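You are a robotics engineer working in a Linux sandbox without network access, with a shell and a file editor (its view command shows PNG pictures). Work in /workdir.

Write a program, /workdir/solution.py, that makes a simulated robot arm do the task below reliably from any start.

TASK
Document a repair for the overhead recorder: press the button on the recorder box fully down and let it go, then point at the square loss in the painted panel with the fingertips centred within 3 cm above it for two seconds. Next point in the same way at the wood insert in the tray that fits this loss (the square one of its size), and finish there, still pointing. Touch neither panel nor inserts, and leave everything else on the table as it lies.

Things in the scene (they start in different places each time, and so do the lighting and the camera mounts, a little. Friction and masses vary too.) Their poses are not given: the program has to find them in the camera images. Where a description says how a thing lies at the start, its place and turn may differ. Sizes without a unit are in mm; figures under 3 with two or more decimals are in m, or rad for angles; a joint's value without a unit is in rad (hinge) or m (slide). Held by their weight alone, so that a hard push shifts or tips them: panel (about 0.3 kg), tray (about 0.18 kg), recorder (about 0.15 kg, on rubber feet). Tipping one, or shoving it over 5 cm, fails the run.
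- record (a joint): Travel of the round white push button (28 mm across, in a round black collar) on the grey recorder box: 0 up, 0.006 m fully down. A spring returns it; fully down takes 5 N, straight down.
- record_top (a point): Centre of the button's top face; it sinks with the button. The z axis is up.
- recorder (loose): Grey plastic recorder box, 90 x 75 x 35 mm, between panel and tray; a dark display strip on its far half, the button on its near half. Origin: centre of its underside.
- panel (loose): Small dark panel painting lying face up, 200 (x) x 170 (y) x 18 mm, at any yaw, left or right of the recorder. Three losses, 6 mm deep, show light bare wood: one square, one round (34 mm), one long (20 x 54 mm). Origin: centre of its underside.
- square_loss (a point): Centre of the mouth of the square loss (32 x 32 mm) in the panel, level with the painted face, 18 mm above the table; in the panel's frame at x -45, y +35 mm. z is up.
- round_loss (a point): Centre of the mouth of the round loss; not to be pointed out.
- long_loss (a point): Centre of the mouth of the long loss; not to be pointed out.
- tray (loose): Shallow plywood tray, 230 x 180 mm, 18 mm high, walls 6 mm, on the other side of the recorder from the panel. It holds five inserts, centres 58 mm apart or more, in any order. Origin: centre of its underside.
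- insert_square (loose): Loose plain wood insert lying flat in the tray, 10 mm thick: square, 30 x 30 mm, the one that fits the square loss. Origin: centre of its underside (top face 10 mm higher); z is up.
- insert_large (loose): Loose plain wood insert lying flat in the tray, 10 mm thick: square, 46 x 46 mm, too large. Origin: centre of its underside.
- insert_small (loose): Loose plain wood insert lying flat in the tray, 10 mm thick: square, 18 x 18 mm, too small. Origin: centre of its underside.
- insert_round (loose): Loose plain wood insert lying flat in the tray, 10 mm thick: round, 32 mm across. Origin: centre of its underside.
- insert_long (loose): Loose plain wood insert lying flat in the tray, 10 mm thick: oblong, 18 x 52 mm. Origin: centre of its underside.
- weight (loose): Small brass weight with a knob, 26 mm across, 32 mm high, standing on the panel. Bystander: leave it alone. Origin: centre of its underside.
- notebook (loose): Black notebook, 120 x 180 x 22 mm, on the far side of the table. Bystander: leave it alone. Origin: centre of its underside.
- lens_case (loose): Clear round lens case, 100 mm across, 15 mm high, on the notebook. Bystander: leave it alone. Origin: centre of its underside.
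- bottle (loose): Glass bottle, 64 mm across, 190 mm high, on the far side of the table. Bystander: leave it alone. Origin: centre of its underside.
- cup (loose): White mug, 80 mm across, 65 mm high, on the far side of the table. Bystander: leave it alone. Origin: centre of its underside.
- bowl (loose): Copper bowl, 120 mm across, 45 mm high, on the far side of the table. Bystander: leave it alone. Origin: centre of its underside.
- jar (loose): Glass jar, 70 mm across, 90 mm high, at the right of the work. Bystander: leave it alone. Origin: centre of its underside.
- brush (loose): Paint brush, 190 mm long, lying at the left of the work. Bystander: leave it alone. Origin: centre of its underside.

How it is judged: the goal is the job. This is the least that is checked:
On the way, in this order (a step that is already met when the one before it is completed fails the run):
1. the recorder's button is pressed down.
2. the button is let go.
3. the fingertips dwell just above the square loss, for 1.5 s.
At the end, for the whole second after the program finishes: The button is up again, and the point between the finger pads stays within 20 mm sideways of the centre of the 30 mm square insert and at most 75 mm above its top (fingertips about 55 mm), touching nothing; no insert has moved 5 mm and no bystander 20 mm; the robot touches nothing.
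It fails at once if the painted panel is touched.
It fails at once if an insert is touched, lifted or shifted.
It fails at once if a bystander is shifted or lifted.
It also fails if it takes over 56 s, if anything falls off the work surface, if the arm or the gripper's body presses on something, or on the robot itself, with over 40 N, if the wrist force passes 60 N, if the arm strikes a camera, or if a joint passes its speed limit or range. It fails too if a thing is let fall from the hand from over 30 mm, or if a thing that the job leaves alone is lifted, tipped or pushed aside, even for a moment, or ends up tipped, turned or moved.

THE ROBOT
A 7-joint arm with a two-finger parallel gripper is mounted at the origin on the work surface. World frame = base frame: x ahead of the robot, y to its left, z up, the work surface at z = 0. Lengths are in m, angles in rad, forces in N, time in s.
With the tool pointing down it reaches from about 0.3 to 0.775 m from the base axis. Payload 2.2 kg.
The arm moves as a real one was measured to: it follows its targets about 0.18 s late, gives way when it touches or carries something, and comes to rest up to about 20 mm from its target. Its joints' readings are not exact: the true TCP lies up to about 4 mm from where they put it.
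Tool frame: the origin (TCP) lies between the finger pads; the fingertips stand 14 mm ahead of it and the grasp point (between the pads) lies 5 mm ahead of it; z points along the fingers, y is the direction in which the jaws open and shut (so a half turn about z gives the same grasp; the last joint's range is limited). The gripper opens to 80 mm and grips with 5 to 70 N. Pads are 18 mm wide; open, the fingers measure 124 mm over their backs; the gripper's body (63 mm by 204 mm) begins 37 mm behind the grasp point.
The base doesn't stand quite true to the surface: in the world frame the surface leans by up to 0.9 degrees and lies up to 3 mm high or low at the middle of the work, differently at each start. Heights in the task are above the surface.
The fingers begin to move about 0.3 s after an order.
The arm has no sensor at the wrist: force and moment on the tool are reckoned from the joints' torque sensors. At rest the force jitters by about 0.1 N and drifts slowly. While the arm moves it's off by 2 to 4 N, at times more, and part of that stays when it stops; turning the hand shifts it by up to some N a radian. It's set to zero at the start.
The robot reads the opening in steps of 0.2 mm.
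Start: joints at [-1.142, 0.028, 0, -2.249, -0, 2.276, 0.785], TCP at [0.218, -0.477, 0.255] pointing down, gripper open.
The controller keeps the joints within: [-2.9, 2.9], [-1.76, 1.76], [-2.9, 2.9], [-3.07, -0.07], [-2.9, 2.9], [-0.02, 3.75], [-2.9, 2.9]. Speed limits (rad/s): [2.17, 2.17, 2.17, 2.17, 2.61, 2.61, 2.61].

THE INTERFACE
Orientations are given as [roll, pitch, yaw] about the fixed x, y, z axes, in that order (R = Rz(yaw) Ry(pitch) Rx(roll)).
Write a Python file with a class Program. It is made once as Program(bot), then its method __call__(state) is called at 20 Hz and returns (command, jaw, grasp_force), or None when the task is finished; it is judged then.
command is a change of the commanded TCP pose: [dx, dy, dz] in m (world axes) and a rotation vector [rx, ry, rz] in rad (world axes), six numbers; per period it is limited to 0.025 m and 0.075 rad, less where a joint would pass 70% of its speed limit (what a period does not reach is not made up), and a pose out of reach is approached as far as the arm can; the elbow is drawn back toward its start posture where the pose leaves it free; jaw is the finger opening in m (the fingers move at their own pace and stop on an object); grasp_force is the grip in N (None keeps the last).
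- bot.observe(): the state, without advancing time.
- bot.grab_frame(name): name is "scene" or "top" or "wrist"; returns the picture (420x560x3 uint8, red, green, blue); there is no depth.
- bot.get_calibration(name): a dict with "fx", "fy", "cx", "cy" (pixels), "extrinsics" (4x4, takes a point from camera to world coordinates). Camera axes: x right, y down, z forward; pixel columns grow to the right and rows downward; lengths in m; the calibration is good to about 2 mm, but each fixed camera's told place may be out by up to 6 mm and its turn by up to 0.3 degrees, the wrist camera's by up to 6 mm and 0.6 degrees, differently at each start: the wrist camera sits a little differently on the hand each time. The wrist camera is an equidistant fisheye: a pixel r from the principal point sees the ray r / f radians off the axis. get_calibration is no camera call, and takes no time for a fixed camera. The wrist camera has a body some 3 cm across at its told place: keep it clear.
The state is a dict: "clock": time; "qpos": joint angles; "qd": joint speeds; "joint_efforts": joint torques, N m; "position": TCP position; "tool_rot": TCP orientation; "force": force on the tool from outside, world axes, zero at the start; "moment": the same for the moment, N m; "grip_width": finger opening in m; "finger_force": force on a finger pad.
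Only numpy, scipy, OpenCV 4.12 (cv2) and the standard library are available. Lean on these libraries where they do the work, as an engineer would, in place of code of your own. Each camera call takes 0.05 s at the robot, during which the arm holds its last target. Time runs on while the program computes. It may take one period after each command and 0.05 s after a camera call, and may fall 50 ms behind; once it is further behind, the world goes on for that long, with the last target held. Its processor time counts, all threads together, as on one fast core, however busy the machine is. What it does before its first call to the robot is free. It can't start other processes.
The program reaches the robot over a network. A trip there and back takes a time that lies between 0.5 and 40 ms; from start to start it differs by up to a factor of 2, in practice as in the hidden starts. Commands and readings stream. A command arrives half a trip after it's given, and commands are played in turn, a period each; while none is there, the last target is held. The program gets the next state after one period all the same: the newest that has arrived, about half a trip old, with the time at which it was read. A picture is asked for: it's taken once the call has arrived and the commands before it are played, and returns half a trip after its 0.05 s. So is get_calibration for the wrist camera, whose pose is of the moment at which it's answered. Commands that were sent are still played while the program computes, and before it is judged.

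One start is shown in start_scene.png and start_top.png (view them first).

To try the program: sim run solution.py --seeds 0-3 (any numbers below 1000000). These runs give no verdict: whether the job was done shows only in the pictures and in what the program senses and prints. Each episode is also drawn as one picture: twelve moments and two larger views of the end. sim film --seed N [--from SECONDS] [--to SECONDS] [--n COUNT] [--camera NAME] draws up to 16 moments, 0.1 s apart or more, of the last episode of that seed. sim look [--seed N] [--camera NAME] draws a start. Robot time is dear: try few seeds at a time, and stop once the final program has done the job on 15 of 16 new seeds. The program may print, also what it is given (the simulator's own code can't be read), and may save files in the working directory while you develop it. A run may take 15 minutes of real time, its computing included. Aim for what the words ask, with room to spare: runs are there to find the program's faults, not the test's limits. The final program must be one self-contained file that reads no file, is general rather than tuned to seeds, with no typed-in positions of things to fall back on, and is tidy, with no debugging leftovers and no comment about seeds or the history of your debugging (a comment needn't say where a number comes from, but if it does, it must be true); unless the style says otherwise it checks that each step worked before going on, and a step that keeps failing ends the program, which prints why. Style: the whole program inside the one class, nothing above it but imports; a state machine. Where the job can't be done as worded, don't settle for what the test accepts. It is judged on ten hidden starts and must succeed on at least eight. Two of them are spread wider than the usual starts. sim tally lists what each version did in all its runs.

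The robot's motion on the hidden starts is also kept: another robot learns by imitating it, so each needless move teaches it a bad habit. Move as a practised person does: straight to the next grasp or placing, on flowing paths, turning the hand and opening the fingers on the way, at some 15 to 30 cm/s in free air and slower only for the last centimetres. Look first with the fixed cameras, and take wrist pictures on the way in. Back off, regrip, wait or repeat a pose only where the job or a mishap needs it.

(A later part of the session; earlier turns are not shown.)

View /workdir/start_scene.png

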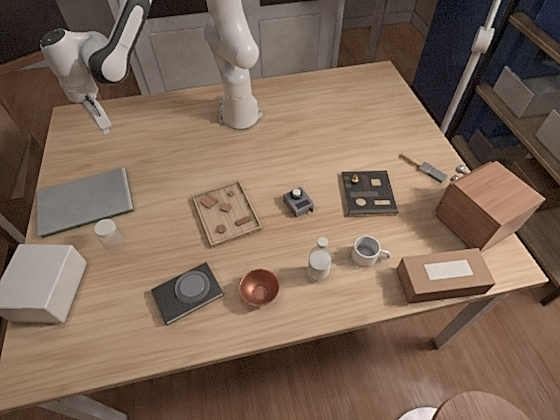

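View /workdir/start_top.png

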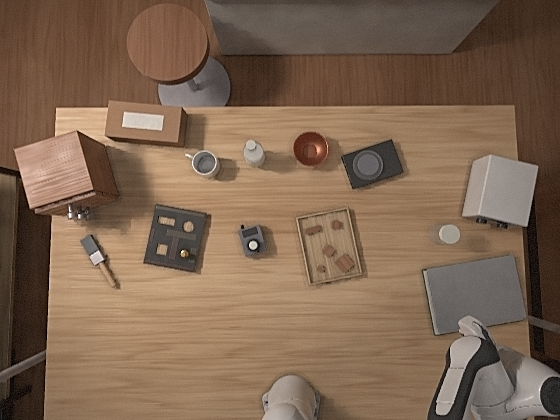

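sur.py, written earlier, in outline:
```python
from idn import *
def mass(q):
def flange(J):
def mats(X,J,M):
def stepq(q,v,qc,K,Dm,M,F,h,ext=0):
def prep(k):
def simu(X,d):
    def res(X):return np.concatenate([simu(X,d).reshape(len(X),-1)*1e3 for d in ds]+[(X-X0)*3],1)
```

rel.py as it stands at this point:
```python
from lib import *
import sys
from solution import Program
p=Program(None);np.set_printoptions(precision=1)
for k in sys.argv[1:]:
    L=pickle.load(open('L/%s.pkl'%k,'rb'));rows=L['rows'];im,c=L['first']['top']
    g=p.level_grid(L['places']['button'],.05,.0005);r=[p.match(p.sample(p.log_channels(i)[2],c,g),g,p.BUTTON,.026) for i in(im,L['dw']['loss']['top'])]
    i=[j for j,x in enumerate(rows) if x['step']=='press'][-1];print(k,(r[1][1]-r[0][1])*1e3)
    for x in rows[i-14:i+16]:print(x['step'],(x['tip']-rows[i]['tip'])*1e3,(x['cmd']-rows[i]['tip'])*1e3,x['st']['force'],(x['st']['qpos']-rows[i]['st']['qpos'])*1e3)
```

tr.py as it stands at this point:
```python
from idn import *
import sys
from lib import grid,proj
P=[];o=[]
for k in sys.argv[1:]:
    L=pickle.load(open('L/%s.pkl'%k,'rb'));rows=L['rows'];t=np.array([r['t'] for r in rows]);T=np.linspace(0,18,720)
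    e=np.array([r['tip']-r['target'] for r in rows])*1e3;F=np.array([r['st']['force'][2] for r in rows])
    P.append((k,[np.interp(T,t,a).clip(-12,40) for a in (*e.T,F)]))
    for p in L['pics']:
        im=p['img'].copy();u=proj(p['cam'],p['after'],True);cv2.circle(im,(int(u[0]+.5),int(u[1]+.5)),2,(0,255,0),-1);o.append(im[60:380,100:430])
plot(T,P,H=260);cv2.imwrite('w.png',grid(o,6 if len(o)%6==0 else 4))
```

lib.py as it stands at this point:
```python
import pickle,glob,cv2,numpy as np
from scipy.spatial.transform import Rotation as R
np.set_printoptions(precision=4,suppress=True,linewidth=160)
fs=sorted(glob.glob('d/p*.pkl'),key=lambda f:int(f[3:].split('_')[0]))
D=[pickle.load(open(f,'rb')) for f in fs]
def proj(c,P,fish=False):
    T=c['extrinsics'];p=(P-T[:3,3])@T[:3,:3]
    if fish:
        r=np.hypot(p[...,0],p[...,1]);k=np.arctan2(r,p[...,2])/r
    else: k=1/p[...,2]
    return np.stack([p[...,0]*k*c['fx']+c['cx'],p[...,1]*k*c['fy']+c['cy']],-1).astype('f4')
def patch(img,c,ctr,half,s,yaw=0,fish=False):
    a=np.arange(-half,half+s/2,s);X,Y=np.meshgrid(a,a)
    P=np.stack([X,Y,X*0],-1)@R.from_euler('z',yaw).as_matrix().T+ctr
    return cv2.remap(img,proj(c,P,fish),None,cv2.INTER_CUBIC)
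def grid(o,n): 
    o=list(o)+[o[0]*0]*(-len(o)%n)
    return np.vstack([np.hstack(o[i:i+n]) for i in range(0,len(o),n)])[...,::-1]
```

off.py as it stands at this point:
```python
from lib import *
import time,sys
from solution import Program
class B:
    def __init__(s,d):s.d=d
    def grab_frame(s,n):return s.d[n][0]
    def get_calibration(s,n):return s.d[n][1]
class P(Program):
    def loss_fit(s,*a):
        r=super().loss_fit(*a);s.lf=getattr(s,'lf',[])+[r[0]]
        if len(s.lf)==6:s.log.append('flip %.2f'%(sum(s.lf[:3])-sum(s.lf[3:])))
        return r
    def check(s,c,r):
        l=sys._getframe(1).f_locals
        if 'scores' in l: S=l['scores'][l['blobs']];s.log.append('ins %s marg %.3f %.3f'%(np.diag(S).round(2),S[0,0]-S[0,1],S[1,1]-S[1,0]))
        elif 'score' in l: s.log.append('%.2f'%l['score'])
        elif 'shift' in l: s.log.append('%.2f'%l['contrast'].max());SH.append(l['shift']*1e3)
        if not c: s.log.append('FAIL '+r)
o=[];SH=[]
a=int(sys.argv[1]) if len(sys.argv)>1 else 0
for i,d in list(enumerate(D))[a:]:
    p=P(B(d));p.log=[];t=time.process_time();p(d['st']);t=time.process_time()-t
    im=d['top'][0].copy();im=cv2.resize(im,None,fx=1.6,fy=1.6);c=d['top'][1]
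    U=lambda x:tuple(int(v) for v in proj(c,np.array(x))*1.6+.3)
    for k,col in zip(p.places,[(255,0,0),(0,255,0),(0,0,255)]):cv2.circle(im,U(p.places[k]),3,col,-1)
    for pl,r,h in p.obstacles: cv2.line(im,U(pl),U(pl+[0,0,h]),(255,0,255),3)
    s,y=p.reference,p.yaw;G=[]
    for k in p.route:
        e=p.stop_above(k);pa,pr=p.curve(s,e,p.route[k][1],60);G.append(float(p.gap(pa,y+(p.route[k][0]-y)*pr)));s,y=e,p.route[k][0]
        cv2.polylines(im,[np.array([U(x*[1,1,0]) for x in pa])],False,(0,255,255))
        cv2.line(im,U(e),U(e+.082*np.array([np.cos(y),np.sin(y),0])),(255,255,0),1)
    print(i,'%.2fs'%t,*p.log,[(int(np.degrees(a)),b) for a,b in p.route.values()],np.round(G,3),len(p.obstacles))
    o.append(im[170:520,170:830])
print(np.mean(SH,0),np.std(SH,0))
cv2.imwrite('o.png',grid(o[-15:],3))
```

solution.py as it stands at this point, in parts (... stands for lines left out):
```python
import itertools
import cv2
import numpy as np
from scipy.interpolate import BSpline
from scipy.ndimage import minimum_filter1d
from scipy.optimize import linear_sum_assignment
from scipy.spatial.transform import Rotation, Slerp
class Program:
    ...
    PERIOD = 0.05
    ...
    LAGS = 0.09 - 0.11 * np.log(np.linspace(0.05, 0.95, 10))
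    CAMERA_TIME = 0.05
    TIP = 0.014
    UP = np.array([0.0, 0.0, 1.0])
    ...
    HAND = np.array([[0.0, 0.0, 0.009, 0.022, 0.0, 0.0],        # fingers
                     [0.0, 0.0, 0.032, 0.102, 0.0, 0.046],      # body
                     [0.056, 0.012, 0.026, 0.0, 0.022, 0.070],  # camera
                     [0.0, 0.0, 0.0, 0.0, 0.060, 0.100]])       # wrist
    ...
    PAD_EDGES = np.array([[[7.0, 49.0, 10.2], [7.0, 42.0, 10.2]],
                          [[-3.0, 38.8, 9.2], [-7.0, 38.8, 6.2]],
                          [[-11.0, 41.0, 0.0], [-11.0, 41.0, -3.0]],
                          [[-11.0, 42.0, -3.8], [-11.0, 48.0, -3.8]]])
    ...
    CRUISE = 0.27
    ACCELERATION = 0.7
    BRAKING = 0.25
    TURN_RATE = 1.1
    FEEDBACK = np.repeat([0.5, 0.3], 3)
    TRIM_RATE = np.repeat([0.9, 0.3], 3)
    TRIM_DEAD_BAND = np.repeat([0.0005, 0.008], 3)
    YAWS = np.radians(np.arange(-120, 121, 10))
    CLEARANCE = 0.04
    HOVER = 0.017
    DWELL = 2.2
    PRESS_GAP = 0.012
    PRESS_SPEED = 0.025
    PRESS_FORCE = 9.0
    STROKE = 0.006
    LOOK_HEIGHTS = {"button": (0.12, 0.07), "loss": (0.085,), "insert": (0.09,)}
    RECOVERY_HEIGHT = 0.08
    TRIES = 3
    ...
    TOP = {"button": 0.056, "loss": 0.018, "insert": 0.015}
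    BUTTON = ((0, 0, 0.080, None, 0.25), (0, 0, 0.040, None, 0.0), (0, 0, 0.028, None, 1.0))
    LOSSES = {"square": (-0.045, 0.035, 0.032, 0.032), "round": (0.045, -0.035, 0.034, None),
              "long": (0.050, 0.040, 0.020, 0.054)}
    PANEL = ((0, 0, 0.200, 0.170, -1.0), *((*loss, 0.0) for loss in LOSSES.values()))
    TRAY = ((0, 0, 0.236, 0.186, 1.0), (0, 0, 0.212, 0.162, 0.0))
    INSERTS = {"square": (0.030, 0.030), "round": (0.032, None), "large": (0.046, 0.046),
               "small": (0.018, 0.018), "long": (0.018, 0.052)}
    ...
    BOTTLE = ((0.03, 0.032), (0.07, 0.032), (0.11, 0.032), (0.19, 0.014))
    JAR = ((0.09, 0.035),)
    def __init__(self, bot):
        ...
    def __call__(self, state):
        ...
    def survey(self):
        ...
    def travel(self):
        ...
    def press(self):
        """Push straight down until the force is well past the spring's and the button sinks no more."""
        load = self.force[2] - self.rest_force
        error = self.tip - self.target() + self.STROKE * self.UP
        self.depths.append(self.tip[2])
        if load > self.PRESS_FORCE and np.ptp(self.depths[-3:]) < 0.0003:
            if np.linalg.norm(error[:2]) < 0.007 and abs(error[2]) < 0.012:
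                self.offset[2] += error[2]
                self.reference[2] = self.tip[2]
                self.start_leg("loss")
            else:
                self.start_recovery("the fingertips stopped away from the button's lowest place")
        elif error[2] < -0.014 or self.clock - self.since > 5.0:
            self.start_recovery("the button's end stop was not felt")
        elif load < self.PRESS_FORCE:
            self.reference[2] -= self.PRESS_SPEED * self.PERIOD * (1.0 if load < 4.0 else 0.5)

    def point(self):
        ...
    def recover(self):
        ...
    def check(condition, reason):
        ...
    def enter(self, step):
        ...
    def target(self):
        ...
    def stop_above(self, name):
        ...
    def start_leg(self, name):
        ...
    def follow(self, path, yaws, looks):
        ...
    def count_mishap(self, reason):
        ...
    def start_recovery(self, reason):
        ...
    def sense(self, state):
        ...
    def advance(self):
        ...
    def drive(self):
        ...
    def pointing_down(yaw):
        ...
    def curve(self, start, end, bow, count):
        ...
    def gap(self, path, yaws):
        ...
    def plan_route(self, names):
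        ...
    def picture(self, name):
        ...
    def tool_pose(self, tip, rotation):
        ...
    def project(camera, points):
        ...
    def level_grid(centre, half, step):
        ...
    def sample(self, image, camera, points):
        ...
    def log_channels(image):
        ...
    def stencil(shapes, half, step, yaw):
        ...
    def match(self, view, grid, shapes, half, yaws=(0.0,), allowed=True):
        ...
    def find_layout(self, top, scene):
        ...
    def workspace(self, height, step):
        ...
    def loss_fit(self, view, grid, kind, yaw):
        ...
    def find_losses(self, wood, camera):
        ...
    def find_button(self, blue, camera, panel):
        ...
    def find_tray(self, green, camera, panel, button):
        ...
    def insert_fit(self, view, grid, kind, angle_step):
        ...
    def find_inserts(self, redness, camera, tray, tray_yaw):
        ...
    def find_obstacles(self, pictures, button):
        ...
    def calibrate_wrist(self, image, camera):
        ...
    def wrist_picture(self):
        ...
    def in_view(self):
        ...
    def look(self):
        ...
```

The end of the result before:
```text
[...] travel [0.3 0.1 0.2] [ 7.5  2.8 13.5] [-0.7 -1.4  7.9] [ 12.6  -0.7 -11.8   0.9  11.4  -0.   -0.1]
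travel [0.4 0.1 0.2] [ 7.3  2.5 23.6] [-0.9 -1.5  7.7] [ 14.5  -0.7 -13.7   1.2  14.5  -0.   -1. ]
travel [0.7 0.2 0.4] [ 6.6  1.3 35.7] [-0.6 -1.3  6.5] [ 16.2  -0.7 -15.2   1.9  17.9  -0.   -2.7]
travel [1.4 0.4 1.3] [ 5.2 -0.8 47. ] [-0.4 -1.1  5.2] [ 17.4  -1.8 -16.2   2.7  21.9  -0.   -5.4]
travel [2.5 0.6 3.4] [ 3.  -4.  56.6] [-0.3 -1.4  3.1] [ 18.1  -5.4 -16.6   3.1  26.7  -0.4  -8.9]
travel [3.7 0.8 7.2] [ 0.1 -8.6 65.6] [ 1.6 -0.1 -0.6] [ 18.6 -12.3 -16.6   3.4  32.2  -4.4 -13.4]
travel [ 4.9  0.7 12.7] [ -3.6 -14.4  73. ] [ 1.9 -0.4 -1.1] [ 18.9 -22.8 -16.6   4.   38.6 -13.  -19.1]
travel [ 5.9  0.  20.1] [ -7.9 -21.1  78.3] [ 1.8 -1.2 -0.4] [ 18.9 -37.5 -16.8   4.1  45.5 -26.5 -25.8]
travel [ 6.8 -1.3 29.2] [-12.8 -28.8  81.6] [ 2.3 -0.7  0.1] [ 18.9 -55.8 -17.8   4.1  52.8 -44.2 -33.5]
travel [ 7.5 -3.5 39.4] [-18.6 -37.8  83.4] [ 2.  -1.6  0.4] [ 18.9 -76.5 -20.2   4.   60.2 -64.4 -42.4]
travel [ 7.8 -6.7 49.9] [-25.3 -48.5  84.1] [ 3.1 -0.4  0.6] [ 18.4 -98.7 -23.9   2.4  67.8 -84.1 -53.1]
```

```bash
cd /workdir; cat > rs.py <<'E'
from sur import *
X=np.load('X.npy');np.set_printoptions(precision=1)
for k in (20,21,22,23,16,17):
    L,t,Q,QC=load(k);rows=L['rows'];i=[j for j,x in enumerate(rows) if x['step']=='press'][-1]
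    tr=rows[i]['trim'];rad=rows[i]['tip']*[1,1,0];rad/=np.linalg.norm(rad)
    G=np.array([0,.5,1,1.5,2]);B=len(G);p0,_,J=fk(Q[i]);Ji=np.linalg.pinv(J);m=mats(np.tile(X,(B,1)),J,mass(Q[i]))
    q=np.tile(Q[i],(B,1));v=q*0;out=[]
    for s in range(90):
        tt=t[i]+s*.01-.096;qc=np.array([np.interp(tt-.05,t,a) for a in QC.T])+np.clip((tt-t[i+1])/.05,0,1)*np.outer(G,Ji@np.r_[-tr[:2],0,0,0,0])
        d=(q-Q[i])@J[:3].T;f=np.where(d[:,2]<.006,5-d[:,2]*500,0)+np.clip(-d[:,2],0,1)*10000
        q,v=stepq(q,v,qc,*m,.01,(f-1.9)[:,None]*J[2]);out.append(d*1e3)
    out=np.array(out);print(k,tr[:3]*1e3,[[np.interp(z,np.maximum.accumulate(out[:,b,2]),out[:,b]@rad).round(1).item() for z in(1,6)] for b in range(B)])
E
python3 rs.py
```

```text
20 [ 6.2  2.7 -0.8] [[3.0, 6.7], [2.8, 4.7], [2.6, 4.0], [2.4, 3.7], [2.1, 3.3]]
21 [ 6.2  3.2 -0.9] [[4.4, 7.1], [3.7, 5.1], [3.1, 4.3], [2.8, 3.9], [2.6, 3.5]]
22 [ 3.3 -0.   0.3] [[3.4, 6.9], [3.3, 5.7], [3.2, 4.6], [3.0, 4.1], [2.8, 3.9]]
23 [ 6.9  1.8 -0.8] [[3.6, 6.6], [3.0, 4.6], [2.5, 3.9], [2.3, 3.6], [2.0, 3.0]]
16 [ 5.9 -2.   0.3] [[2.4, 6.2], [2.3, 4.5], [2.1, 3.9], [2.0, 3.7], [1.8, 3.4]]
17 [ 7.3 -1.2  0.1] [[3.2, 6.5], [2.7, 4.6], [2.4, 4.1], [2.2, 3.8], [1.6, 2.2]]
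```

```bash
cd /workdir; python3 - <<'E'
s=open('solution.py').read()
a="""                self.reference[2] = self.tip[2]
"""
s=s.replace(a,a+"""                # Joint friction reverses on the way up: so must its trim, or the fingers drag the box.
                self.trim[:2] *= -1.0
""")
open('solution.py','w').write(s)
E
cat solution.py tail.txt > dbg.py; sim run dbg.py --seeds 24-26 | grep -E "seed|look|log|Stop|peaks|recover"; python3 ver.py 24 25 26; python3 rel.py 24 | tail -16;  python3 tr.py 22 20 23 24 25 26
```

View /workdir/w.png

```text
seed 24: ran (17.08 s, 0.12 s of it while the program computed)
  peaks (forces smoothed over 0.04 s; joint_speed as a share of its limit): {'wrist_N': 13.72, 'joint_speed': 0.25}
    look button t 2.99 rel [-55. -51. 108.] off [  8.5 -11.5   0. ] miss 0 [0.84] cpu 0.005
    look button t 3.58 rel [-5. -3. 53.] off [  7.5 -10.    0. ] miss 0 [0.87] cpu 0.007
    look loss t 7.01 rel [-5.  3. 64.] off [ 5. -9.  2.] miss 0 [0.95 0.87] cpu 0.005
    look insert t 12.88 rel [-8. -7. 74.] off [ 7. -7.  2.] miss 0 [0.87 0.78] cpu 0.016
    log 24
seed 25: ran (17.06 s, 0.12 s of it while the program computed)
  peaks (forces smoothed over 0.04 s; joint_speed as a share of its limit): {'wrist_N': 11.17, 'joint_speed': 0.22}
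    look button t 2.81 rel [-51. -59. 109.] off [ 7.5 -1.   0. ] miss 0 [0.86] cpu 0.003
    look button t 3.39 rel [-4.  0. 54.] off [ 6. -1.  0.] miss 0 [0.86] cpu 0.006
    look loss t 6.97 rel [-10.  -9.  71.] off [9.5 2.5 1.8] miss 0 [0.94 0.86] cpu 0.006
    look insert t 12.84 rel [-2. 11. 73.] off [ 4.5 -3.5  1.8] miss 0 [0.92 0.86] cpu 0.011
    log 25
seed 26: ran (17.45 s, 0.12 s of it while the program computed)
  peaks (forces smoothed over 0.04 s; joint_speed as a share of its limit): {'wrist_N': 13.6, 'joint_speed': 0.26}
    look button t 3.01 rel [-59. -64. 109.] off [11.5 -3.   0. ] miss 0 [0.85] cpu 0.004
    look button t 3.59 rel [-7. -2. 56.] off [12.  -2.5  0. ] miss 0 [0.85] cpu 0.005
    look loss t 7.37 rel [-1. -7. 66.] off [ 6.   0.  -1.8] miss 0 [0.95 0.87] cpu 0.008
    look insert t 13.18 rel [-8.  7. 76.] off [ 7.  -3.  -1.8] miss 0 [0.91 0.85] cpu 0.010
    log 26
seed 24 drawn, picture: /workdir/pics/film_27_24.png
seed 25 drawn, picture: /workdir/pics/film_27_25.png
seed 26 drawn, picture: /workdir/pics/film_27_26.png
24 | loss: plane -1.0 (ncc 0.83) hover 18.8 lateral 1.6 | insert: plane +6.0 (ncc 0.90) hover 10.0 lateral 0.9 | recorder moved | [1.1, 1.5]
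25 | loss: plane -7.0 (ncc 0.89) hover 23.0 lateral 0.9 | insert: plane -3.0 (ncc 0.96) hover 20.4 lateral 1.3 | recorder moved | [1.6, 1.6]
26 | loss: plane +8.5 (ncc 0.89) hover 9.2 lateral 1.8 | insert: plane +6.0 (ncc 0.92) hover 12.0 lateral 1.3 | recorder moved | [0.5, 0.5]
press [0. 0. 0.] [  8.1   2.7 -11.5] [-5.9 -3.7 10.9] [0. 0. 0. 0. 0. 0. 0.]
travel [ 0.1  0.  -0. ] [-4.4  0.6 -3.8] [-6.8 -3.5 11.6] [ 3.  -0.  -2.8  0.4  2.4 -0.  -0.6]
travel [ 0.2  0.  -0.1] [-4.4  0.6 -2.7] [-7.9 -3.7 13.5] [ 5.8 -0.  -5.5  0.6  5.1 -0.  -2. ]
travel [ 0.2  0.  -0.1] [-4.4  0.7  0.4] [-8.5 -3.6 14.6] [ 8.5 -0.1 -8.1  0.7  8.   0.  -4. ]
travel [0.2 0.1 0.1] [-4.4  0.7  6.3] [-5.  -3.3  8.5] [ 10.7  -0.7 -10.2   0.6  11.3  -0.   -6.5]
travel [0.1 0.  0.1] [-4.4  0.6 14.4] [-3.6 -2.8  7.3] [ 12.2  -1.2 -12.   -0.3  14.8   1.5  -9.1]
travel [0.1 0.  0.2] [-4.5  0.3 24.5] [-3.1 -2.8  6. ] [ 13.6  -1.7 -13.5  -1.1  18.3   3.  -11.8]
travel [0.2 0.1 0.6] [-5.  -0.6 36.5] [-3.7 -3.3  5.2] [ 15.   -2.8 -14.9  -1.5  22.    3.2 -14.7]
travel [0.3 0.1 1.9] [-6.  -2.5 48.2] [-4.2 -3.1  3.2] [ 16.1  -5.9 -16.1  -2.9  26.3   3.2 -17.9]
travel [0.7 0.1 4.4] [-7.6 -5.4 57.9] [-3.4 -2.6  0.1] [ 16.8 -11.8 -16.7  -5.2  31.4   3.  -21.7]
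travel [1.3 0.2 8.6] [-9.9 -9.5 66.7] [-1.9 -1.7 -3. ] [ 17.1 -20.8 -16.8  -7.4  37.3  -0.2 -26. ]
travel [ 2.2 -0.  14.6] [-13.2 -14.9  74. ] [-1.5 -2.5 -4.2] [ 17.2 -33.2 -16.8  -8.6  44.   -8.8 -31.3]
travel [ 2.8 -0.7 22.6] [-16.9 -21.3  79.1] [-1.  -1.5 -2.2] [ 17.2 -49.8 -17.1  -9.8  51.5 -23.1 -37.8]
travel [ 3.2 -2.1 32.1] [-21.2 -28.5  82.3] [-0.8 -1.8 -3.2] [ 17.2 -70.3 -18.2 -12.   59.4 -40.7 -45.5]
travel [ 2.8 -4.3 42.4] [-26. -37.  84.] [-0.7 -1.5 -1.6] [ 17.2 -93.8 -20.6 -16.4  67.6 -59.3 -54.6]
travel [ 1.7 -7.5 52.7] [-31.5 -47.1  84.6] [ 0.4 -1.8  0. ] [  17.  -119.3  -24.5  -23.8   75.8  -76.2  -65.3]
```

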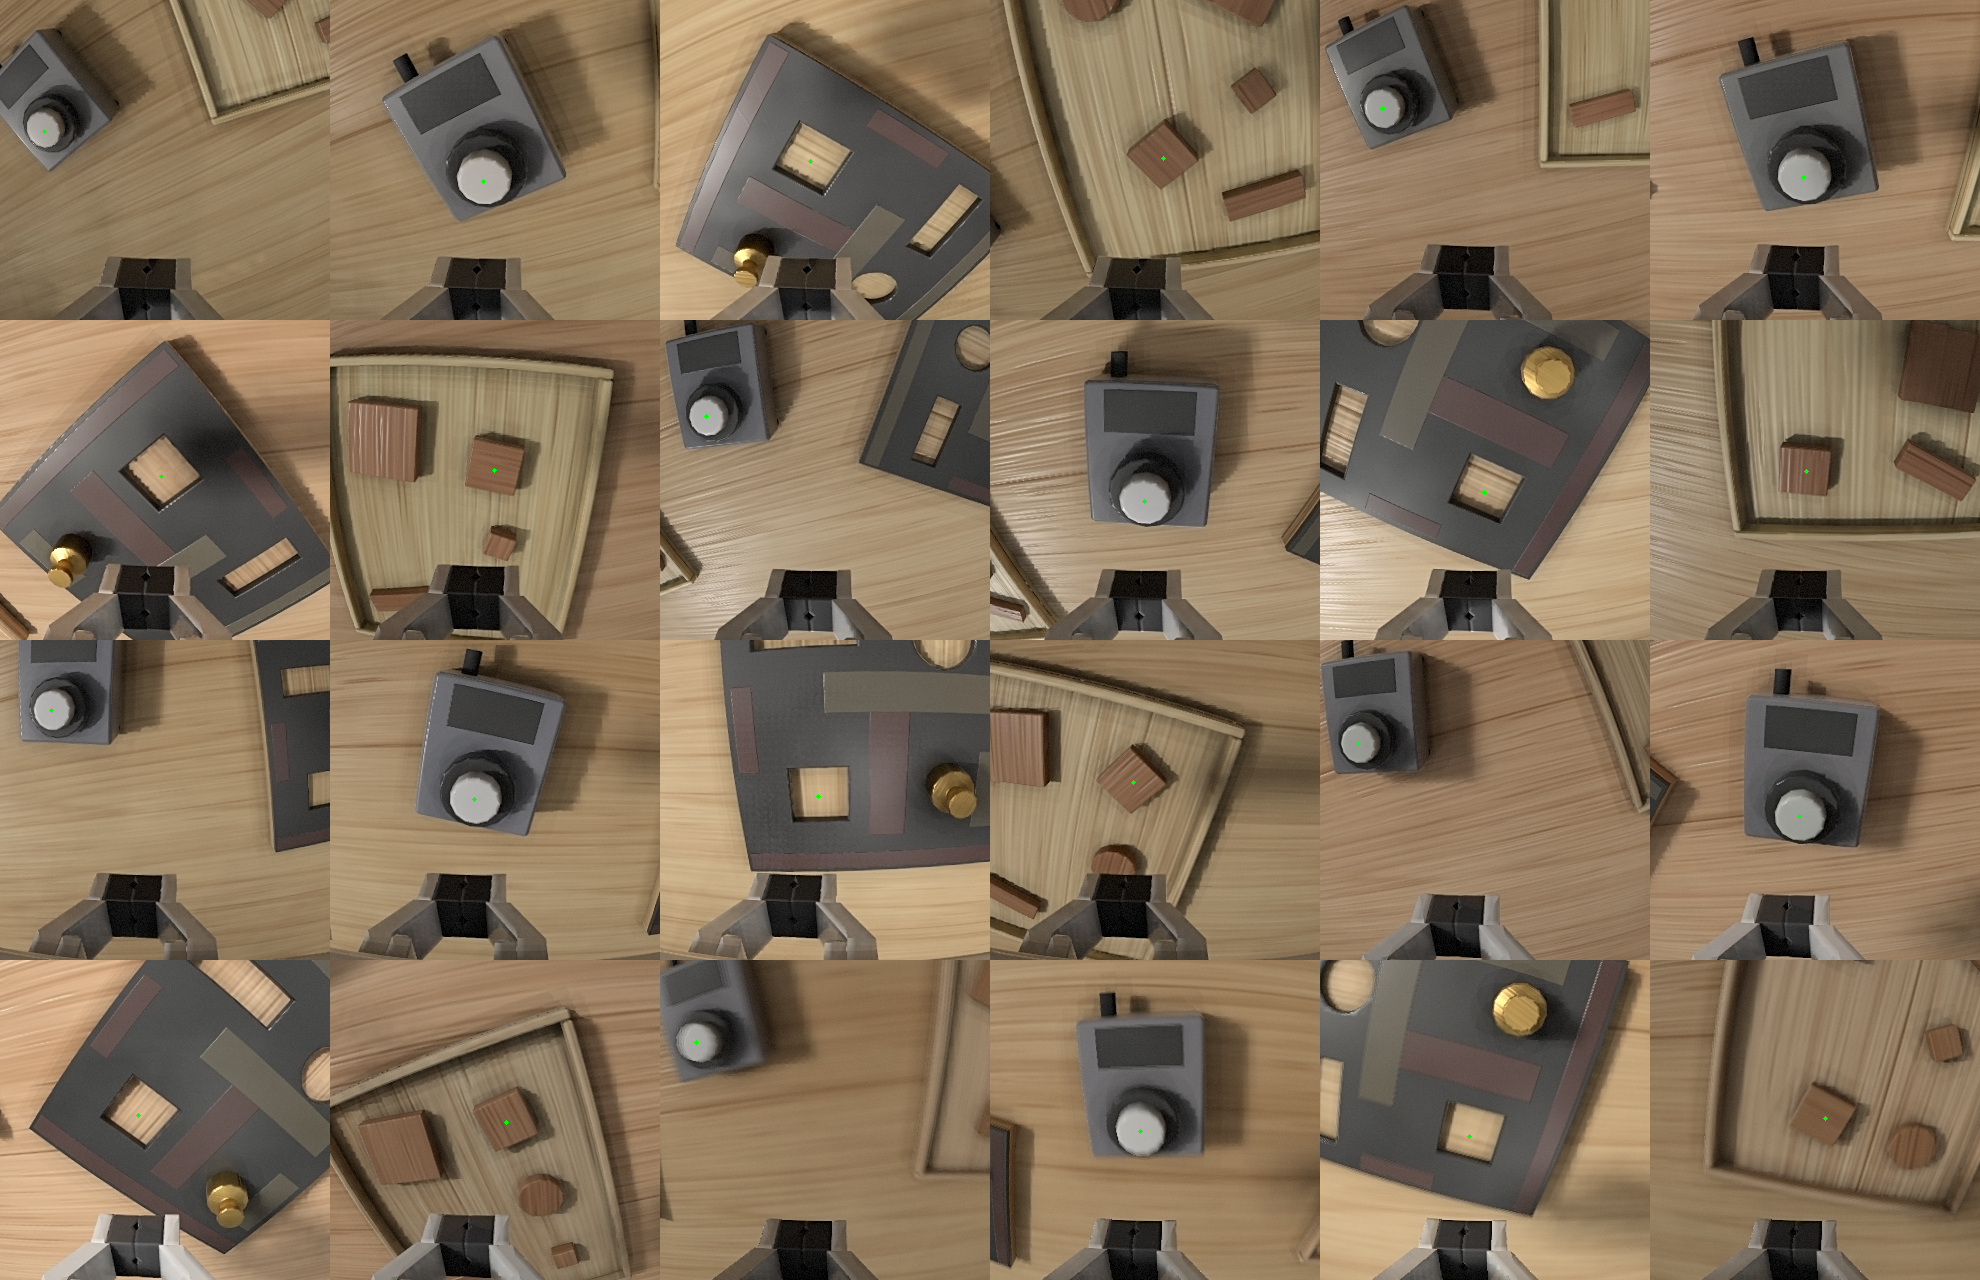

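```bash
cd /workdir; time (for s in $(seq 100 159); do sim look --seed $s --camera top >/dev/null; done); cat > st.py <<'E'
from lib import *
import sys
from solution import Program
T=np.eye(4);T[:3,3]=np.mean([d['top'][1]['extrinsics'][:3,3] for d in D],0);T[:3,:3]=R.from_matrix([d['top'][1]['extrinsics'][:3,:3] for d in D]).mean().as_matrix()
cam=dict(D[0]['top'][1],extrinsics=T,fisheye=False)
class P(Program):
    def check(s,c,r):
        l=sys._getframe(1).f_locals
        if 'scores' in l: S=l['scores'][l['blobs']];s.log.append('ins %s marg %.3f'%(np.diag(S).round(2),S[0,0]-S[0,1]+S[1,1]-S[1,0]))
        elif 'score' in l: s.log.append('%.2f'%l['score'])
        if not c: s.log.append('FAIL '+r)
    def find_obstacles(s,*a):return []
    def find_tray(s,*a):s.tr=super().find_tray(*a);return s.tr
o=[];o2=[]
for k in range(100,160):
    im=cv2.imread('pics/look_%d.png'%k)[...,::-1].copy();assert im.shape==(420,560,3),im.shape
    p=P(None);p.log=[];p.find_layout((im,cam),None);print(k,*p.log)
    g=p.level_grid(p.tr[0],.125,.00125);a=cv2.remap(im,p.project(cam,g),None,cv2.INTER_CUBIC)
    for q,c in((p.places['insert'],(0,0,255)),(p.lookalikes['insert'],(0,255,0))):cv2.circle(a,tuple(np.int32((q-g[0,0])[:2]/.00125).tolist()),2,c,-1)
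    cv2.putText(a,str(k),(0,12),0,.45,(255,255,255));o.append(a)
    b=im.copy()
    for n,c in zip(p.places,[(255,0,0),(0,255,0),(0,0,255)]):cv2.circle(b,tuple(np.int32(p.project(cam,p.places[n])+.5).tolist()),2,c,-1)
    o2.append(b[150:320,130:460])
cv2.imwrite('o.png',grid(o,10));cv2.imwrite('w.png',grid(o2,6))
E
OMP_NUM_THREADS=1 python3 st.py
```

View /workdir/o.png

View /workdir/w.png

```text

real	1m40.096s
user	0m1.481s
sys	0m0.389s
[ WARN:0@0.256] global loadsave.cpp:275 findDecoder imread_('pics/look_100.png'): can't open/read file: check file path/integrity
Traceback (most recent call last):
  File "/workdir/st.py", line 16, in <module>
    im=cv2.imread('pics/look_%d.png'%k)[...,::-1].copy();assert im.shape==(420,560,3),im.shape
       ~~~~~~~~~~~~~~~~~~~~~~~~~~~~~~~~^^^^^^^^^^
TypeError: 'NoneType' object is not subscriptable
```

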